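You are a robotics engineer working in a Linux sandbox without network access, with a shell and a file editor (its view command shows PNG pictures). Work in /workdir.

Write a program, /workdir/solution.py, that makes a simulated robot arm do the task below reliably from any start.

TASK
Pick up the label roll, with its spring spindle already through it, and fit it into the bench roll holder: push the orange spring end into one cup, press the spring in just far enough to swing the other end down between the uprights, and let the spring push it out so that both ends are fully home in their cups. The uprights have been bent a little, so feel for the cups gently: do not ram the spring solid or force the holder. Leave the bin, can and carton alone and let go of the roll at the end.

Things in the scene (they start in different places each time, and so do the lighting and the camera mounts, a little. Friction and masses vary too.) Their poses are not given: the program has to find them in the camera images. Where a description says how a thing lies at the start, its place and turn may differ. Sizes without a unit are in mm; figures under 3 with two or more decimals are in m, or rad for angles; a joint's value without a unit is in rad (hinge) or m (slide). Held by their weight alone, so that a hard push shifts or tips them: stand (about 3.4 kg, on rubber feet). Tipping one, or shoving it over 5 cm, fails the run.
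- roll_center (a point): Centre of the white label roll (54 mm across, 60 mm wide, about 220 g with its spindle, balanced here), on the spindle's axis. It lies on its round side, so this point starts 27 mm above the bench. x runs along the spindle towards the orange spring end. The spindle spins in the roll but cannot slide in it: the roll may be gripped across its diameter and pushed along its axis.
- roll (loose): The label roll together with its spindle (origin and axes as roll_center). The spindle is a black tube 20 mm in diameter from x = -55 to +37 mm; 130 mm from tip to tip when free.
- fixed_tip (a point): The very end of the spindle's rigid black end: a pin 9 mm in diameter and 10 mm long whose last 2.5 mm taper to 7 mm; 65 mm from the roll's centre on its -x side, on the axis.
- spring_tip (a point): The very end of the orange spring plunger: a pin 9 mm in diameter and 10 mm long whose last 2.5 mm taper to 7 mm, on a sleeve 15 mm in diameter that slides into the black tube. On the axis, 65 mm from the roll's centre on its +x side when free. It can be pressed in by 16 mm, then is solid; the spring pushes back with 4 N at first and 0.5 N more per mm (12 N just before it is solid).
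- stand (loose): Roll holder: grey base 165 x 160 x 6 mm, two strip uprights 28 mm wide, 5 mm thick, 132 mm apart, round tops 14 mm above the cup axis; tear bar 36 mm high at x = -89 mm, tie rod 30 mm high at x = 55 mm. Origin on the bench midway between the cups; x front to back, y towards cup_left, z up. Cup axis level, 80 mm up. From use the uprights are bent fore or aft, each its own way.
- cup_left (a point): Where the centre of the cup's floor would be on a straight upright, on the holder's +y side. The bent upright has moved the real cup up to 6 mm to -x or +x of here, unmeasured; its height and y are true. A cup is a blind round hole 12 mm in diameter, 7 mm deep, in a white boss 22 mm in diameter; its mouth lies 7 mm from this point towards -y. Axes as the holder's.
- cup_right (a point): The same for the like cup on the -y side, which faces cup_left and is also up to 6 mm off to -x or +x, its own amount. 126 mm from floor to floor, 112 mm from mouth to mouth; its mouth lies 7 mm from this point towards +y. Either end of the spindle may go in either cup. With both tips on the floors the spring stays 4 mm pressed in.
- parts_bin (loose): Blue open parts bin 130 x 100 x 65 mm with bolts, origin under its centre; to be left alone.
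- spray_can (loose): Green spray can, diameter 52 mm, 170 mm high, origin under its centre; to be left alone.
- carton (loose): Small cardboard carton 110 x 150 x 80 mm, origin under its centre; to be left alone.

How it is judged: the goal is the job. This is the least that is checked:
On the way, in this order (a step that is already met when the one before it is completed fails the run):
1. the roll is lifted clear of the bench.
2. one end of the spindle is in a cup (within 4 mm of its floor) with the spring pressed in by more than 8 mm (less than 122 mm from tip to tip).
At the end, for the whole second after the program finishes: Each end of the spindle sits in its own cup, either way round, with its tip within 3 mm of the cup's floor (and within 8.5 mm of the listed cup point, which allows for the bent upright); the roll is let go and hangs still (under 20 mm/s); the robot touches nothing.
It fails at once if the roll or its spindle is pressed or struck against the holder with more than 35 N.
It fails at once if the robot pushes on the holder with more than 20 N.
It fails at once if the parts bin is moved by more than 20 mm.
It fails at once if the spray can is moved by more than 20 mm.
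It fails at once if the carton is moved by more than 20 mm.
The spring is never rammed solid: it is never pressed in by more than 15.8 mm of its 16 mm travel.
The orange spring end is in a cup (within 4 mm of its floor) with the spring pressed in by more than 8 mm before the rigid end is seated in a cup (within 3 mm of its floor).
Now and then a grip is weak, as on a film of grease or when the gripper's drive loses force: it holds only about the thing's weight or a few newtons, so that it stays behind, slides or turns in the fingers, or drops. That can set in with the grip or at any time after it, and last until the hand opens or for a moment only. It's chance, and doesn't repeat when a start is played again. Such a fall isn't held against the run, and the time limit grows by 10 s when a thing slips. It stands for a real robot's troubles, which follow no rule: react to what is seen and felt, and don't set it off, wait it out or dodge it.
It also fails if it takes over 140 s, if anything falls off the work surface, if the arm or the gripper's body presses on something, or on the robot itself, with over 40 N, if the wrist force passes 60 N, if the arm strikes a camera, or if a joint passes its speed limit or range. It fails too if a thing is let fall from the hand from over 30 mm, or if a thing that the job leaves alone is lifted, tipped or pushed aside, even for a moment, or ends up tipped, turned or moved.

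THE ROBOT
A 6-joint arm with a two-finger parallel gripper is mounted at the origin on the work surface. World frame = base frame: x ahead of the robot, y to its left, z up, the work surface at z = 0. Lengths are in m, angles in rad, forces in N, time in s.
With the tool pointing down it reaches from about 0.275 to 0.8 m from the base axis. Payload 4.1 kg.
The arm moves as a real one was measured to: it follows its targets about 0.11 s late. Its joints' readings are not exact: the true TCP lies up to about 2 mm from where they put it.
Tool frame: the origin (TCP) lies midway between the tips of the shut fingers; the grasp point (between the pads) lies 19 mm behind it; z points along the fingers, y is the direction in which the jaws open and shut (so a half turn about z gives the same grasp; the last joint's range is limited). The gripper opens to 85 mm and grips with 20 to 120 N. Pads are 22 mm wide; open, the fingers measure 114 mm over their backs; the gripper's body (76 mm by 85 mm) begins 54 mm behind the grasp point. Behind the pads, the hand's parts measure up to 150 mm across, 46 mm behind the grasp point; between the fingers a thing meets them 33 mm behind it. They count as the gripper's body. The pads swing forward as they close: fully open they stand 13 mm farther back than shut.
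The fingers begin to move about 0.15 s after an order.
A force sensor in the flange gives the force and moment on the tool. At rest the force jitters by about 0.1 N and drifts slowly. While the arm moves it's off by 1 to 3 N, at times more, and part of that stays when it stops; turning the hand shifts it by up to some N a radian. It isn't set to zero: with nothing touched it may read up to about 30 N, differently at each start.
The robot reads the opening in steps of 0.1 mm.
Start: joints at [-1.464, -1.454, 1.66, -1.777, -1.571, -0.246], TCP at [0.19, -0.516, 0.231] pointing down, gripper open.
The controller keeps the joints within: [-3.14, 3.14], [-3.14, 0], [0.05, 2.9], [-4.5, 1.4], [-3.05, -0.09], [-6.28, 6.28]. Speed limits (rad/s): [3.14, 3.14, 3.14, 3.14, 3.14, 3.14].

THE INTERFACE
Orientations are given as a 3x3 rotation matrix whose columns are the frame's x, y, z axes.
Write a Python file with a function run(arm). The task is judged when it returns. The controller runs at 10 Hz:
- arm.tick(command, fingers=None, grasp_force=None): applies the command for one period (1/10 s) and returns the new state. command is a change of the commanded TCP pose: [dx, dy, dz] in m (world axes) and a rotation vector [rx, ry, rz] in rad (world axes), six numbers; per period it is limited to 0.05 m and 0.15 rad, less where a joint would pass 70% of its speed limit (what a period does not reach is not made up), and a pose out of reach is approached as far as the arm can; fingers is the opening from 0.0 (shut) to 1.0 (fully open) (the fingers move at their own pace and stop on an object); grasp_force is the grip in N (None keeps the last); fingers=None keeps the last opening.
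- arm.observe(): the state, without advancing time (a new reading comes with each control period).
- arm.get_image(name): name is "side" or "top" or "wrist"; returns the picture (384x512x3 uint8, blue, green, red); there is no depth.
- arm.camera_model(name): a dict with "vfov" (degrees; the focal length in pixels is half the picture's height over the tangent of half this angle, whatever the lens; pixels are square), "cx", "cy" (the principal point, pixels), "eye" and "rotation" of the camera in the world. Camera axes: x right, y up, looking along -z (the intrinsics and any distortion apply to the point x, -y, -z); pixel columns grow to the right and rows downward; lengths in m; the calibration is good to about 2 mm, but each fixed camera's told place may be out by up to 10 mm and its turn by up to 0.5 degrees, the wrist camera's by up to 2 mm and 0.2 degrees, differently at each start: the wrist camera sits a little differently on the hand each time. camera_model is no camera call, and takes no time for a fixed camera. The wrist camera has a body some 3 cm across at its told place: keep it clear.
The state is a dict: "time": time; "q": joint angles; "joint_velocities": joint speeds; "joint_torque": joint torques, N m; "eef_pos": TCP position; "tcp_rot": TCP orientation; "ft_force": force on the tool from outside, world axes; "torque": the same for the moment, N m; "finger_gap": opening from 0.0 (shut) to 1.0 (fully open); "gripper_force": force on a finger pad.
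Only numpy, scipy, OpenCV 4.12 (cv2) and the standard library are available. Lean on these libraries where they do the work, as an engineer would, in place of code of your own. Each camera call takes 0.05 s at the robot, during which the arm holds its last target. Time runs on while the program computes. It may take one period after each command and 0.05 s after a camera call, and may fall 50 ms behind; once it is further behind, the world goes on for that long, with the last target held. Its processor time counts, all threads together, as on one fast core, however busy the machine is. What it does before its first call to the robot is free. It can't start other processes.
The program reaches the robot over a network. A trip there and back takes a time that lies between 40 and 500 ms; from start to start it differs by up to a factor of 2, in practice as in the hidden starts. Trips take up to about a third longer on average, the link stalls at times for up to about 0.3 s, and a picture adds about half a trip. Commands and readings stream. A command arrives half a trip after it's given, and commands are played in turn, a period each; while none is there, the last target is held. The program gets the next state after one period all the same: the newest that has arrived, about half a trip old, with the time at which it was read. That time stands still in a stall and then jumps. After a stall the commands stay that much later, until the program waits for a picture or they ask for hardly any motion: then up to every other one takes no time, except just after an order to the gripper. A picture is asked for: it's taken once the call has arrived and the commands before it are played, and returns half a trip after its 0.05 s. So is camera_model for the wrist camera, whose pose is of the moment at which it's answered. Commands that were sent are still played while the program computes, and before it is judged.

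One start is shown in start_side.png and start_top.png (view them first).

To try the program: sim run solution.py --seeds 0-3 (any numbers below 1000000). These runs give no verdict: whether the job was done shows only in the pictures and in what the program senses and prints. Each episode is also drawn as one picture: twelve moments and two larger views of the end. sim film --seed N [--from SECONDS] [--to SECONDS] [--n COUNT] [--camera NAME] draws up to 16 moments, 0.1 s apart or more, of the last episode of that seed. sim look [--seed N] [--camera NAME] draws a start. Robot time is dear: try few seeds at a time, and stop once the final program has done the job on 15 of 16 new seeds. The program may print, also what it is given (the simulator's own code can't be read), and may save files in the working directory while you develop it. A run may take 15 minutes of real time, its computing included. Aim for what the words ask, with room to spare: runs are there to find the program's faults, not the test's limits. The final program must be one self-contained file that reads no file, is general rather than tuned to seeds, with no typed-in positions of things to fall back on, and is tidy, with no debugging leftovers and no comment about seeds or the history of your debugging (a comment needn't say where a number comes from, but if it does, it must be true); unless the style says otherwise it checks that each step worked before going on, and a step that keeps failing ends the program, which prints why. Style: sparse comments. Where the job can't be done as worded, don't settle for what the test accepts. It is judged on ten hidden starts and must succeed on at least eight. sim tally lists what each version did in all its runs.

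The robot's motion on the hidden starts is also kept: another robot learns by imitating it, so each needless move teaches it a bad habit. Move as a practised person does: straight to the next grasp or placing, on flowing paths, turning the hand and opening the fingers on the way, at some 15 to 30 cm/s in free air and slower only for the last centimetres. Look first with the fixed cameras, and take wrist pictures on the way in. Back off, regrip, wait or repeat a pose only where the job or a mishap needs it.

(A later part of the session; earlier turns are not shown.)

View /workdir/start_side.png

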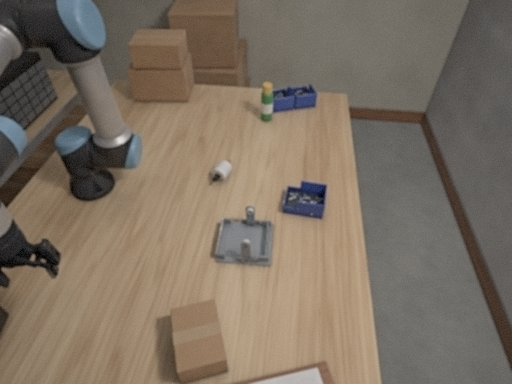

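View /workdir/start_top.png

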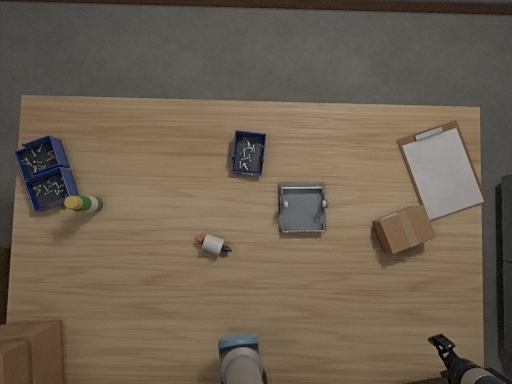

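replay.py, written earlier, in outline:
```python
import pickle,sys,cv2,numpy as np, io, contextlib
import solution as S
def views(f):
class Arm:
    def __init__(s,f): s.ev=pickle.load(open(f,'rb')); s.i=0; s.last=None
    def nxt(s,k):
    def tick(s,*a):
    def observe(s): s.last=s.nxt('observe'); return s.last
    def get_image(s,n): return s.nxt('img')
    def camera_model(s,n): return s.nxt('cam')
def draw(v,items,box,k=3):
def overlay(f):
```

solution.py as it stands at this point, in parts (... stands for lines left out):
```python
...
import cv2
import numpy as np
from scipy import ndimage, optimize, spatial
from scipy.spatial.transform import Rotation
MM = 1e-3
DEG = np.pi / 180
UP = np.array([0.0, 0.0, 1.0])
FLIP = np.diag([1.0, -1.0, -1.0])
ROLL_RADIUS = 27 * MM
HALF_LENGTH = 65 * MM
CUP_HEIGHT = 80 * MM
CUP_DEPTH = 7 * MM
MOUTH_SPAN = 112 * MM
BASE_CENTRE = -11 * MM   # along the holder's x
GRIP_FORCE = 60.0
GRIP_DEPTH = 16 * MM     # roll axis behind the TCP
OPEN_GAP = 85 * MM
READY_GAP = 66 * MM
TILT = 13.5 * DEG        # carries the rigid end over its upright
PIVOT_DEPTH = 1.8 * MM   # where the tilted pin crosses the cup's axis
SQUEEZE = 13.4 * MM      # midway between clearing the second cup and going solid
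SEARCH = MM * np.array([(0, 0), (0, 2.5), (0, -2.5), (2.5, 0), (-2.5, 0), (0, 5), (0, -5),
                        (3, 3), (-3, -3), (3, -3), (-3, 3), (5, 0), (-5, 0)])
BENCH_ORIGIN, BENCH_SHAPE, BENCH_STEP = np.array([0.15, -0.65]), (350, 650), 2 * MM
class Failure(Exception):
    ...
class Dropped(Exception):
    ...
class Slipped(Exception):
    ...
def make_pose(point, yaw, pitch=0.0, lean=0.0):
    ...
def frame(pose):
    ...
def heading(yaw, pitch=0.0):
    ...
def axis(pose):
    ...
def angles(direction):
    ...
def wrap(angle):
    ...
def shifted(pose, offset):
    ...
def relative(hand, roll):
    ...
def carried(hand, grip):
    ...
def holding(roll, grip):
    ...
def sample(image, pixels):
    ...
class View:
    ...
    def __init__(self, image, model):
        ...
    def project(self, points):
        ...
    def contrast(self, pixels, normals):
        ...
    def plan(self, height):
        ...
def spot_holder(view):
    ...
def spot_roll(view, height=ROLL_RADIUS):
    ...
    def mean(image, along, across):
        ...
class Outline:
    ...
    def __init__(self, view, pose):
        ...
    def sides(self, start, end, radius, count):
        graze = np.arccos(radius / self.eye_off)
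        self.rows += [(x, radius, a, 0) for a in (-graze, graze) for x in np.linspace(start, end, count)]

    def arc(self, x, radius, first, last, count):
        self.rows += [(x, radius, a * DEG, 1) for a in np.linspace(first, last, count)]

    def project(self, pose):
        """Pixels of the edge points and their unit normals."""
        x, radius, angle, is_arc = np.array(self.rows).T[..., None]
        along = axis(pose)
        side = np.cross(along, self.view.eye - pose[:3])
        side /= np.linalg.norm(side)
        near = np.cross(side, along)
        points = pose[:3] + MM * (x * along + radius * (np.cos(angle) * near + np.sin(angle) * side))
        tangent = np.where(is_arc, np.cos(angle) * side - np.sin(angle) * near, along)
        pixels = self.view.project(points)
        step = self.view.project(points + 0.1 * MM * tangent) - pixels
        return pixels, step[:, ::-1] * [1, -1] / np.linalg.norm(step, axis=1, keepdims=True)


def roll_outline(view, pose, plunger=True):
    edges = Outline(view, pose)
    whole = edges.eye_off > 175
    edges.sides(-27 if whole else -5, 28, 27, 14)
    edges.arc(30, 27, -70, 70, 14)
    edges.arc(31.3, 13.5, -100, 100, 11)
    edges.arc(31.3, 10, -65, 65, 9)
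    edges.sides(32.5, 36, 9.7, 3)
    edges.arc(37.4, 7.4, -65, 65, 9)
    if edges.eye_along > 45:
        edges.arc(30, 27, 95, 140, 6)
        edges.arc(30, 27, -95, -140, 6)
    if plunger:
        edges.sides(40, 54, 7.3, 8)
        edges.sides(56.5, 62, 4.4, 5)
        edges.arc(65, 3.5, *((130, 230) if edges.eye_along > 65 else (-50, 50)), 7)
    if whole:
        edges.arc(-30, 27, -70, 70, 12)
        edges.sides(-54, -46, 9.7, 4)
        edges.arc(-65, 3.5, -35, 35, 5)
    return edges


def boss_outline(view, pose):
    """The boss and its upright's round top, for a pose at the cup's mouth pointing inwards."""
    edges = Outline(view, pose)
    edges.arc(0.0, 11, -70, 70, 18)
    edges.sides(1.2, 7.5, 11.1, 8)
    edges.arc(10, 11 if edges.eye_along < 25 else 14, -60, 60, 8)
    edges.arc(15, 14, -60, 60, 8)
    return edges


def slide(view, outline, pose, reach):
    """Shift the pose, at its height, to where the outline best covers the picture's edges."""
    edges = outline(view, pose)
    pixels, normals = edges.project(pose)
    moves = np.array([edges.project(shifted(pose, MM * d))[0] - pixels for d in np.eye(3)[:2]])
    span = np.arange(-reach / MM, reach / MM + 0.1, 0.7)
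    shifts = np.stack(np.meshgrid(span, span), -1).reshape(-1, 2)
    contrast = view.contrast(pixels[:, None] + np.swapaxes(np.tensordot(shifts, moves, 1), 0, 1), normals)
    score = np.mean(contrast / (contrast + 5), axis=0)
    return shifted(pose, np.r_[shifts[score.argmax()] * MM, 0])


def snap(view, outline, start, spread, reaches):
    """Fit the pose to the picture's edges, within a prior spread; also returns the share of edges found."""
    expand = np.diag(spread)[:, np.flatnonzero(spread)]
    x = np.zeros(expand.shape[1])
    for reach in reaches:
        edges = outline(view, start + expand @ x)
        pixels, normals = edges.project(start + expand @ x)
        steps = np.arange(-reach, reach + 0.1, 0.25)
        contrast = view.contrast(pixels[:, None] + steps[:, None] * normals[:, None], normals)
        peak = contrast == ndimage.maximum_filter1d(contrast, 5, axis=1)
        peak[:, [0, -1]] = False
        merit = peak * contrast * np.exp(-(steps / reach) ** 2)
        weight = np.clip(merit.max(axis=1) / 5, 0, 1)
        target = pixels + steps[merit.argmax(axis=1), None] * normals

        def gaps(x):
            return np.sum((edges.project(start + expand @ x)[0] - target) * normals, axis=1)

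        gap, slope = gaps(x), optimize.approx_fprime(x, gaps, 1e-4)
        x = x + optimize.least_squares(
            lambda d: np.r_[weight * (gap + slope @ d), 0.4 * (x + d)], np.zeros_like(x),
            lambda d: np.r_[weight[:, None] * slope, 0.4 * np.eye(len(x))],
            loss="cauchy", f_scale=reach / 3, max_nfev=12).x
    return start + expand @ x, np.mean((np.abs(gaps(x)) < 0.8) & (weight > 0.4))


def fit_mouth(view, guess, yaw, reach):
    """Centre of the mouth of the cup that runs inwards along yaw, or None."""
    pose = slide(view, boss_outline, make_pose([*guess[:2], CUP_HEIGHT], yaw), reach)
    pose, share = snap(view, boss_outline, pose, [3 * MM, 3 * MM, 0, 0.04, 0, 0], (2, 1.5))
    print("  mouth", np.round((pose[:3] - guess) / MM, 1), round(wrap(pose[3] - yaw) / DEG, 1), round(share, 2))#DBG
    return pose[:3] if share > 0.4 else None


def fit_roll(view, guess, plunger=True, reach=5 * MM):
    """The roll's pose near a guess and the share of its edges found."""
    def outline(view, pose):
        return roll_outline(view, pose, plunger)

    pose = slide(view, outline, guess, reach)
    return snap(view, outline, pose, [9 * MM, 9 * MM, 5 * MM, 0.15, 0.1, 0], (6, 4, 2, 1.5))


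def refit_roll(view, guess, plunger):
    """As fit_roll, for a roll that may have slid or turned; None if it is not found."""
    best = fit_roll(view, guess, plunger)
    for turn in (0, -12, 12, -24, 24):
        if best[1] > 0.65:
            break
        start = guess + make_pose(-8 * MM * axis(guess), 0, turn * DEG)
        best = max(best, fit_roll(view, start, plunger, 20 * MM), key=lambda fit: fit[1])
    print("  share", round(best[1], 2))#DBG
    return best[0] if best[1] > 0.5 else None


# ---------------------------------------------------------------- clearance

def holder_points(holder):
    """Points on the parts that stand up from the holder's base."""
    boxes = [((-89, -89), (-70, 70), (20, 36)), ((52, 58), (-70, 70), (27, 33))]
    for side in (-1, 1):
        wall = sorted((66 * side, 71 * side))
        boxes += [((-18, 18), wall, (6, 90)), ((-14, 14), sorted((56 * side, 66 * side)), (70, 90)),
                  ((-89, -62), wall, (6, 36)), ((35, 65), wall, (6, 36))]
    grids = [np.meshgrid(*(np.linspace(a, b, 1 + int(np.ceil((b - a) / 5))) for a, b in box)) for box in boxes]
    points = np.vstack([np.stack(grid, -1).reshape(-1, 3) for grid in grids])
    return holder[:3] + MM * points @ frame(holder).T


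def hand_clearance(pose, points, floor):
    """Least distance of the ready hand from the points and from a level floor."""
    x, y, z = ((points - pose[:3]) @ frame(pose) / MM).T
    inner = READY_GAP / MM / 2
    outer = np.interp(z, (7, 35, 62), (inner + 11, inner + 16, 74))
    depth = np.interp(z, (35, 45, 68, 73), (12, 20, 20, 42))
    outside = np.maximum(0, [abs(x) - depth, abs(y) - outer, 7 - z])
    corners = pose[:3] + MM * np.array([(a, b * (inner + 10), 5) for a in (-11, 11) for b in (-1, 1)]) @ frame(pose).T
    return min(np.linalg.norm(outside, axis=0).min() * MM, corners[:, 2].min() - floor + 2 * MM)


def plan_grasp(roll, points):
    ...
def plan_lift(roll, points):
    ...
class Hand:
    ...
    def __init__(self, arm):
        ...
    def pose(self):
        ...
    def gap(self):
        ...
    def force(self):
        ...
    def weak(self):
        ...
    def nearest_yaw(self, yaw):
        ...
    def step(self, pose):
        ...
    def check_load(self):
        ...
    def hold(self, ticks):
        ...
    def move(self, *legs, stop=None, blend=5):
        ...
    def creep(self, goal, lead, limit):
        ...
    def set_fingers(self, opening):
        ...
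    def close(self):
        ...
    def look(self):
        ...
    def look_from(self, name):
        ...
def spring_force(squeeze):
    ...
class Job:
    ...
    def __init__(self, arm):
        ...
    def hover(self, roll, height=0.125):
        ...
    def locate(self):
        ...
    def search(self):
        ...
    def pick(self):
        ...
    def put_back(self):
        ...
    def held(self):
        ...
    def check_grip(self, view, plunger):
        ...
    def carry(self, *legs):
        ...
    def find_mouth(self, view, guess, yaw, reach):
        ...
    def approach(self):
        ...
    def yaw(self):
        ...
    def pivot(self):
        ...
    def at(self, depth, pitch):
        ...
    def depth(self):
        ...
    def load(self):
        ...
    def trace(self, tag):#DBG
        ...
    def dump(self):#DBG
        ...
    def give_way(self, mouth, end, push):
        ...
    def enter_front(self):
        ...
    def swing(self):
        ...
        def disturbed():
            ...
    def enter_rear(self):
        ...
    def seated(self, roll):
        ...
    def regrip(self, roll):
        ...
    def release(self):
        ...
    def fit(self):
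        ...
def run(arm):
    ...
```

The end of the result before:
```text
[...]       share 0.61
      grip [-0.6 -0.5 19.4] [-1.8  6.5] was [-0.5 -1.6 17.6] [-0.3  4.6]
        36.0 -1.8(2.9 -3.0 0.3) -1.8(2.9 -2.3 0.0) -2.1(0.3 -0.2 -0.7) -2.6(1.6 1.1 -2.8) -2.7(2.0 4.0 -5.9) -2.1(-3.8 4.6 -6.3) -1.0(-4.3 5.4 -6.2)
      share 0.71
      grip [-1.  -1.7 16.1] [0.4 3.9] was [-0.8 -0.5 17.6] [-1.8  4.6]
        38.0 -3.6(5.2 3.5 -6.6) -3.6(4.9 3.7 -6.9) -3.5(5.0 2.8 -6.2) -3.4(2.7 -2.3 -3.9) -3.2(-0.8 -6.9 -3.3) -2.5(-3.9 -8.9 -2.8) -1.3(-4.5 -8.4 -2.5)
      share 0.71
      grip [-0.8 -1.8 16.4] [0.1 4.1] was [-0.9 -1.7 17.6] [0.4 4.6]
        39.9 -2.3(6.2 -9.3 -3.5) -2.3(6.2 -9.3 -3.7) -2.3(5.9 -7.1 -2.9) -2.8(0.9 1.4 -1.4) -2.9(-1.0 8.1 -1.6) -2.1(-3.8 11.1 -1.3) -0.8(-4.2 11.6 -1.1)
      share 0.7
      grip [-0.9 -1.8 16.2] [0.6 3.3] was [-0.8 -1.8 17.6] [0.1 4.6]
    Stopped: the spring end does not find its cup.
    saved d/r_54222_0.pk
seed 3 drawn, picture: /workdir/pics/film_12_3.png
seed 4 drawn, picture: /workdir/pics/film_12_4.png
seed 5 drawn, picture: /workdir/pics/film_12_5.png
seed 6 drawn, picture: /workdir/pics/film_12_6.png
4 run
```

```bash
cd /workdir; cat > t8.py <<'E'
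from replay import *
o=overlay(sys.argv[1])[:3]
cv2.imwrite('m.png',np.hstack([draw(v,it.values(),(230,40,400,330),4) for v,it in o]))
E
python3 t8.py d/r_54222_0.pk
```

View /workdir/m.png

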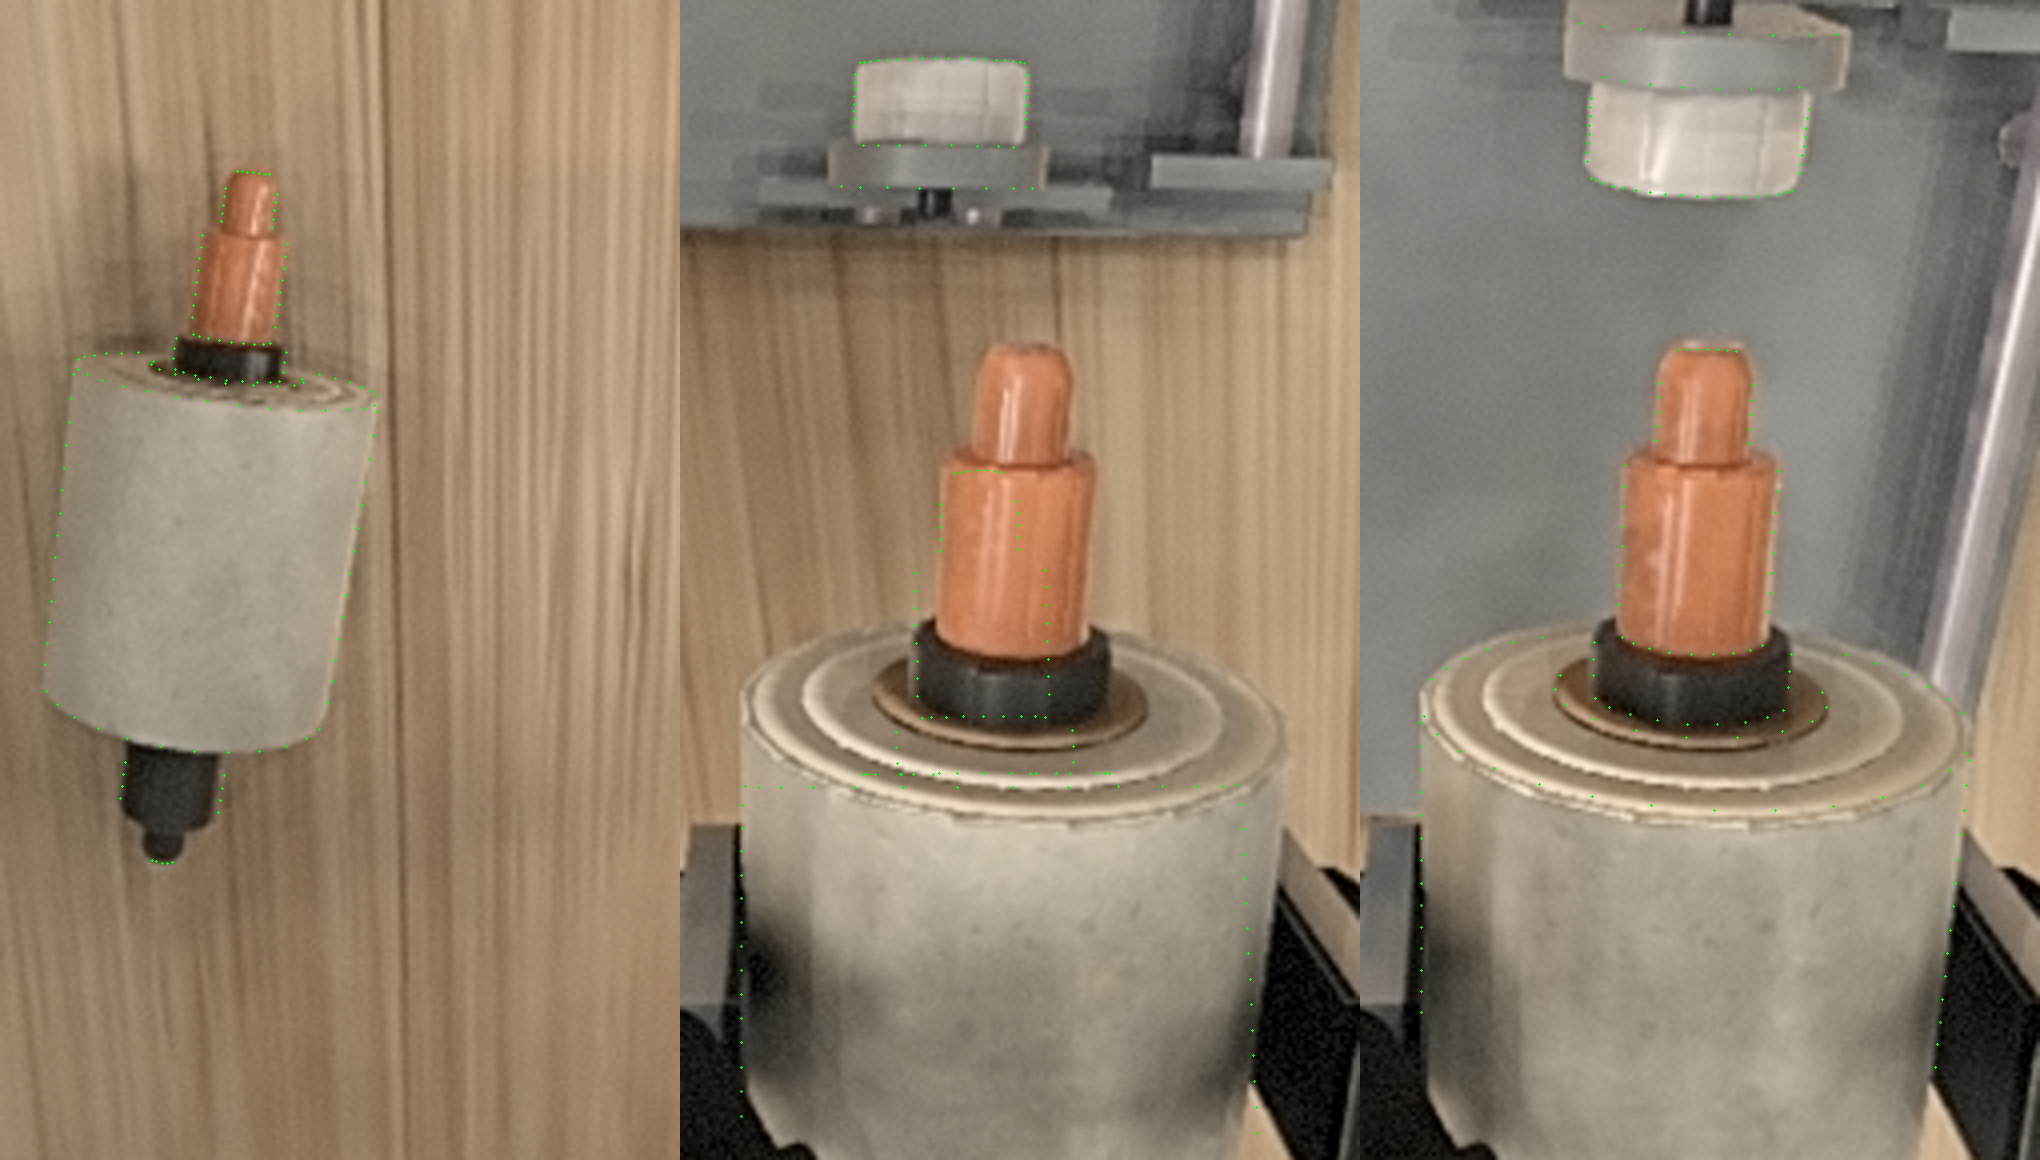

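```bash
cd /workdir; cat > t9.py <<'E'
from replay import *
from solution import *
import glob
def simple(view,pose):
    e=Outline(view,pose); e.sides(-5,28,27,14); e.arc(31.3,10,-65,65,9); e.sides(32.5,36,9.7,3); e.arc(37.4,7.4,-65,65,9)
    e.sides(40,54,7.3,8); e.sides(56.5,62,4.4,5); e.arc(65,3.5,130,230,7); e.arc(30,27,95,140,6); e.arc(30,27,-95,-140,6); return e
xs=np.arange(28,34.01,.1); rs=np.arange(8,29,.1); M=np.zeros((3,len(xs),len(rs))); n=0
for f in sorted(glob.glob('d/r_*')):
    V=views(f)
    if len(V)<3: continue
    for v in V[1:3]:
        g=carried(v.hand,make_pose([0,-1*MM,15.6*MM],0)); g=slide(v,simple,g,4*MM)
        g,q=snap(v,simple,g,[3*MM,3*MM,3*MM,.02,0,0],(3,2,1.5)); print(f,relative(v.hand,g)[:4]*[1e3,1e3,1e3,57.3],round(q,2))
        e=Outline(v,g)
        A=np.r_[np.linspace(-110,110,23)]*DEG
        X,R,AA=np.meshgrid(xs,rs,A,indexing='ij')
        for i in range(len(xs)):
            e.rows=np.stack([X[i].ravel(),R[i].ravel(),AA[i].ravel(),np.ones(X[i].size)],1)
            p,nn=e.project(g); c=v.contrast(p[:,None],nn).reshape(len(rs),-1); M[0,i]+=(c/(c+5)).mean(1)
        n+=1
m=M[0]/n
pk=np.argwhere((m==ndimage.maximum_filter(m,7))&(m>.35))
for i,j in pk: print(round(xs[i],1),round(rs[j],1),m[i,j].round(2))
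cv2.imwrite('m.png',cv2.applyColorMap(cv2.resize((m/m.max()*255).astype(np.uint8),None,fx=5,fy=5),2))
E
python3 t9.py
```

```text
d/r_50327_0.pk [ 1.23  0.32 15.05  0.31] 0.77
d/r_50327_0.pk [ 1.07  0.34 15.11  0.56] 0.82
d/r_50664_0.pk [ 0.67 -1.4  12.89  0.35] 0.76
d/r_50664_0.pk [ 0.58 -1.41 12.88  0.39] 0.76
d/r_51711_0.pk [ 0.16 -1.73 13.71  0.05] 0.9
d/r_51711_0.pk [ 0.08 -1.86 13.43  0.14] 0.75
d/r_51804_0.pk [ 0.85 -1.71 14.77  0.5 ] 0.88
d/r_51804_0.pk [ 0.69 -1.84 14.37  0.5 ] 0.89
d/r_52661_0.pk [ 0.94 -1.78 15.42  0.22] 0.86
d/r_52661_0.pk [ 0.9  -1.85 15.41  0.35] 0.89
d/r_53166_0.pk [-0.8  -1.4  15.28 -0.01] 0.89
d/r_53166_0.pk [-0.79 -1.41 15.26 -0.06] 0.86
d/r_54222_0.pk [-0.66 -1.99 16.24  0.55] 0.71
d/r_54222_0.pk [-0.72 -1.88 16.25  0.21] 0.82
28.0 8.6 0.51
28.0 18.3 0.45
28.0 23.2 0.4
28.2 13.7 0.45
28.5 14.7 0.45
28.5 16.9 0.54
28.6 20.5 0.48
28.7 10.3 0.57
29.1 21.7 0.45
29.4 16.7 0.49
29.8 19.7 0.56
29.8 26.9 0.57
30.4 13.8 0.72
30.4 20.6 0.64
30.4 24.0 0.51
30.6 18.8 0.54
30.9 9.7 0.7
31.1 25.3 0.54
31.3 20.0 0.54
31.3 25.8 0.54
31.8 23.3 0.47
31.9 16.4 0.42
32.0 13.0 0.61
32.1 21.7 0.5
32.1 24.0 0.47
32.4 22.3 0.5
32.5 17.8 0.42
33.2 26.7 0.42
33.3 19.7 0.42
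33.4 16.3 0.44
33.5 20.6 0.43
33.9 21.7 0.4
34.0 16.4 0.44
34.0 18.1 0.42
34.0 28.3 0.39
```

View /workdir/m.png

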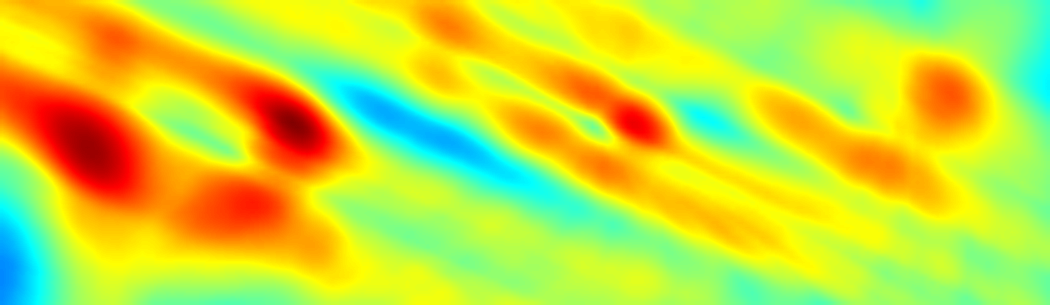

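```bash
cd /workdir; python3 - <<'E'
s=open('solution.py').read()
def rep(a,b):
    global s
    assert s.count(a)==1,(a,s.count(a)); s=s.replace(a,b)
def between(a,b,new):
    global s
    i=s.index(a); j=s.index(b,i); s=s[:i]+new+s[j:]
rep('''    def project(self, pose):
        """Pixels of the edge points and their unit normals."""''','''    def project(self, pose, shifts=np.zeros((1, 3))):
        """Pixels of the edge points under each shift of the pose, and their unit normals."""''')
rep('''        pixels = self.view.project(points)
        step = self.view.project(points + 0.1 * MM * tangent) - pixels
        return pixels, step''','''        step = self.view.project(points + 0.1 * MM * tangent) - self.view.project(points)
        return self.view.project(points[:, None] + shifts), step''')
between("def roll_outline","# ---------------------------------------------------------------- clearance",'''def roll_outline(view, pose, plunger=True):
    edges = Outline(view, pose)
    whole = edges.eye_off > 175
    edges.sides(-27 if whole else -5, 28, 26.9, 14)
    edges.arc(29.8, 26.9, -70, 70, 12)
    edges.arc(30.9, 9.7, -65, 65, 9)
    edges.sides(32.5, 36, 9.7, 3)
    edges.arc(37.4, 7.4, -65, 65, 9)
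    if edges.eye_along > 45:
        edges.arc(29.8, 26.9, 95, 140, 6)
        edges.arc(29.8, 26.9, -95, -140, 6)
        edges.arc(30.4, 13.8, -110, 110, 13)
    if plunger:
        edges.sides(40, 54, 7.3, 8)
        edges.sides(56.5, 62, 4.4, 5)
        edges.arc(65, 3.5, *((130, 230) if edges.eye_along > 65 else (-50, 50)), 7)
    if whole:
        edges.arc(-29.8, 26.9, -70, 70, 12)
        edges.sides(-54, -46, 9.7, 4)
        if plunger:
            edges.arc(-65, 3.5, -35, 35, 5)
    else:
        edges.arc(30.4, 20.6, -110, 110, 13)
    return edges


def boss_outline(view, pose):
    """The boss and its upright's round top, for a pose at the cup's mouth pointing inwards."""
    edges = Outline(view, pose)
    edges.sides(1.2, 7.5, 11.1, 8)
    if edges.eye_along < -40:
        edges.arc(0, 11, 105, 255, 14)
        edges.arc(0, 11, -70, 70, 8)
        edges.arc(0, 6, -60, 60, 7)
    else:
        edges.arc(0, 11, -70, 70, 18)
    edges.arc(10, 11 if edges.eye_along < 25 else 14, -60, 60, 8)
    edges.arc(15, 14, -60, 60, 8)
    return edges


def lattice(pose, along, across):
    """Shifts on a fine lattice in the pose's x-y plane."""
    x, y = np.meshgrid(*(np.linspace(-r, r, 2 * int(r / (0.7 * MM)) + 1) for r in (along, across)))
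    return np.c_[x.ravel(), y.ravel()] @ frame(pose)[:, :2].T


def cover(view, outline, pose, shifts):
    """How well the outline covers the picture's edges under each shift."""
    contrast = view.contrast(*outline(view, pose).project(pose, shifts))
    return np.mean(contrast / (contrast + 5), axis=0)


def slide(view, outline, pose, along, across):
    shifts = lattice(pose, along, across)
    score = cover(view, outline, pose, shifts)
    return shifted(pose, shifts[score.argmax()]), score.max()


def snap(view, outline, start, spread, reaches):
    """Fit the pose to the picture's edges, within a prior spread; also returns the share of edges found."""
    expand = np.diag(spread)[:, np.flatnonzero(spread)]
    x = np.zeros(expand.shape[1])
    for reach in reaches:
        edges = outline(view, start + expand @ x)
        pixels, normals = edges.project(start + expand @ x)
        steps = np.arange(-reach, reach + 0.1, 0.25)
        contrast = view.contrast(pixels + steps[:, None] * normals[:, None], normals)
        peak = contrast == ndimage.maximum_filter1d(contrast, 5, axis=1)
        peak[:, [0, -1]] = False
        merit = peak * contrast * np.exp(-(steps / reach) ** 2)
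        weight = np.clip(merit.max(axis=1) / 5, 0, 1)
        target = pixels[:, 0] + steps[merit.argmax(axis=1), None] * normals

        def gaps(x):
            return np.sum((edges.project(start + expand @ x)[0][:, 0] - target) * normals, axis=1)

        gap, slope = gaps(x), optimize.approx_fprime(x, gaps, 1e-4)
        x = x + optimize.least_squares(
            lambda d: np.r_[weight * (gap + slope @ d), 0.4 * (x + d)], np.zeros_like(x),
            lambda d: np.r_[weight[:, None] * slope, 0.4 * np.eye(len(x))],
            loss="cauchy", f_scale=reach / 3, max_nfev=12).x
    return start + expand @ x, np.mean((np.abs(gaps(x)) < 0.8) & (weight > 0.4))


def fit_mouth(view, guess, yaw, along, across):
    """Centre of the mouth of the cup that runs inwards along yaw, or None."""
    pose = slide(view, boss_outline, make_pose([*guess[:2], CUP_HEIGHT], yaw), along, across)[0]
    pose, share = snap(view, boss_outline, pose, [3 * MM, 3 * MM, 0, 0.02, 0, 0], (2, 1.5))
    print("  mouth", np.round(frame(pose).T @ (pose[:3] - guess) / MM, 1), round(wrap(pose[3] - yaw) / DEG, 1), round(share, 2))#DBG
    return pose[:3] if share > 0.4 else None


def fit_roll(view, guess, plunger=True, lying=False):
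    """The roll's pose near a guess, or None; searches widely if it has slid or turned."""
    def outline(view, pose):
        return roll_outline(view, pose, plunger)

    def refine(pose):
        pose = snap(view, outline, pose, [5 * MM, 5 * MM, 4 * MM, 0.1, 0, 0], (5, 3, 2) if lying else (3, 2))[0]
        pose, share = snap(view, outline, pose, [3 * MM, 3 * MM, 3 * MM, 0.05, 0.04, 0], (2, 1.5))
        return pose, share

    pose, share = refine(slide(view, outline, guess, 6 * MM, (6 if lying else 3) * MM)[0])
    if share < 0.7:
        print("  wide from", round(share, 2))#DBG
        starts = []
        for rise in (0, 6, 12, 20, 30) if lying else (-12, -8, -4, 0, 4):
            ray = view.eye - guess[:3] if lying else UP
            for turn in np.arange(-24, 25, 4) * DEG:
                start = guess + make_pose(rise * MM * ray / ray[2], 0, turn)
                starts.append(slide(view, outline, start, *((10 * MM, 4 * MM) if lying else (24 * MM, 2.2 * MM))))
        starts.sort(key=lambda start: -start[1])
        other = max((refine(start) for start, _ in starts[:4]), key=lambda fit: fit[1])
        if other[1] > share + 0.1:
            pose, share = other
    print("  share", round(share, 2))#DBG
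    return pose if share > 0.5 else None


''')
open('solution.py','w').write(s)
E
cat > t10.py <<'E'
from replay import *
from solution import *
import glob,time
rng=np.random.default_rng(0)
def q(f,*a,**k):
    b=io.StringIO(); t=time.time()
    with contextlib.redirect_stdout(b): r=f(*a,**k)
    return r,b.getvalue().replace('\n','')+' %.2fs'%(time.time()-t)
U=np.array([1e3,1e3,1e3,57.3,57.3,0])
for f in sorted(glob.glob('d/r_*')):
    V=views(f)
    if len(V)<4: continue
    r,o=q(fit_roll,V[0],q(spot_roll,V[0])[0],lying=True); print(f,r[2]*1e3,r[4]*57.3,o)
    for i,v in enumerate(V[1:4]):
        g=make_pose([0,0,15.6*MM],0)
        r,o=q(fit_roll,v,carried(v.hand,g),i<2); a=relative(v.hand,r)*U
        g=g+rng.uniform(-1,1,6)*[.018,0,0,0,.3,0]+[0,-.001,rng.uniform(0,.008),0,0,0]
        r,o2=q(fit_roll,v,carried(v.hand,g),i<2)
        print('   ',a[:5],o,'|',(relative(v.hand,r)*U-a)[:5] if r is not None else None,o2)
E
python3 t10.py
```

```text
d/r_50327_0.pk 26.286327701536866 -0.0172126510198644   share 0.77 0.02s
    [ 1.3   0.39 15.63  0.25  0.61]   share 0.84 0.01s | [ 0.01 -0.03 -0.03  0.03 -0.04]   wide from 0.59  share 0.82 0.42s
    [ 1.23  0.37 15.49  0.42  0.57]   share 0.78 0.01s | [-0.02  0.   -0.06 -0.01 -0.03]   wide from 0.34  share 0.77 0.45s
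    [ 1.29  0.27 15.35  0.54  0.04]   share 0.76 0.01s | [-0.04  0.08  0.14 -0.16  0.25]   wide from 0.46  share 0.77 0.33s
d/r_50664_0.pk 24.901424925494453 0.18285053616128846   share 0.72 0.02s
    [ 0.76 -1.23 13.6   0.21  0.5 ]   share 0.81 0.01s | [ 0.02 -0.01 -0.02  0.02 -0.03]   wide from 0.33  share 0.84 0.43s
    [ 0.76 -1.32 13.33  0.3   0.45]   share 0.81 0.01s | [-0.   -0.04 -0.11  0.05 -0.1 ]   wide from 0.41  share 0.81 0.43s
    [ 0.68 -1.39 13.41  0.49  0.42]   share 0.76 0.01s | [ 0.24  0.05 -0.04 -0.03 -0.71]   wide from 0.36  share 0.76 0.32s
d/r_51711_0.pk 26.00057790535919 0.1591049719833563   share 0.84 0.02s
    [ 0.32 -1.65 14.18 -0.02  0.43]   share 0.87 0.01s | [ 0.05  0.08  0.23 -0.09  0.14]   wide from 0.38  share 0.87 0.42s
    [ 0.13 -1.91 13.43  0.16  0.07]   share 0.79 0.01s | [ 0.08  0.09  0.31 -0.05  0.14]   wide from 0.25  share 0.81 0.44s
    [ 0.24 -1.47 14.19 -0.3  -0.11]   share 0.81 0.01s | [-0.01 -0.06  0.    0.12  0.06]   wide from 0.5  share 0.84 0.33s
d/r_51804_0.pk 26.429037001626607 -0.043608674929013755   share 0.86 0.02s
    [ 0.98 -1.64 15.    0.47 -0.13]   share 0.94 0.01s | [ 0.02 -0.02 -0.1   0.02 -0.16]   wide from 0.31  share 0.92 0.42s
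    [ 0.94 -1.73 14.76  0.49 -0.03]   share 0.85 0.02s | [ 0.   -0.   -0.01 -0.   -0.04]   share 0.86 0.02s
    [ 0.91 -1.59 15.29  0.42  0.07]   share 0.82 0.01s | [ 0.01  0.   -0.01 -0.   -0.05]   wide from 0.3  share 0.85 0.34s
d/r_52661_0.pk 26.94780834426381 0.16455895705794446   share 0.79 0.02s
    [ 0.97 -1.64 16.14  0.01  0.97]   share 0.84 0.01s | [-0.    0.02  0.07 -0.02  0.1 ]   wide from 0.34  share 0.84 0.46s
    [ 1.   -1.74 15.91  0.25  0.51]   share 0.91 0.01s | [ 0.02  0.03  0.05 -0.03 -0.02]   wide from 0.26  share 0.9 0.40s
    [ 0.85 -1.81 15.75  0.4   0.24]   share 0.75 0.01s | [-1.25  0.52 -3.05 -1.42 -0.54]   wide from 0.32  share 0.72 0.36s
d/r_53166_0.pk 27.523857504710808 -0.2902699561008458   share 0.84 0.03s
    [-0.6  -1.29 15.71 -0.01 -0.12]   share 0.93 0.02s | [-1.11  0.46  1.98 -1.25  6.24]   share 0.72 0.02s
    [-0.6  -1.33 15.61 -0.12  0.07]   share 0.87 0.02s | [-0.05  0.01  0.12 -0.04  0.26]   wide from 0.39  share 0.87 0.44s
    [-0.66 -1.37 15.59  0.13 -0.59]   share 0.83 0.01s | [ 0.03 -0.   -0.05  0.   -0.18]   wide from 0.45  share 0.81 0.32s
d/r_54222_0.pk 28.538876913055752 -0.3702978853380939   share 0.83 0.02s
    [-0.47 -1.86 16.64  0.54 -0.28]   share 0.77 0.02s | [-0.03  0.   -0.03  0.01  0.04]   wide from 0.39  share 0.77 0.44s
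    [-0.27 -1.73 16.86  0.23 -0.41]   share 0.84 0.01s | [-0.81  0.27  1.14 -0.85  4.23]   share 0.7 0.02s
    [-0.34 -1.72 16.7   0.22 -0.35]   share 0.87 0.01s | [ 0.   -0.09 -0.07  0.15 -0.15]   share 0.83 0.01s
```

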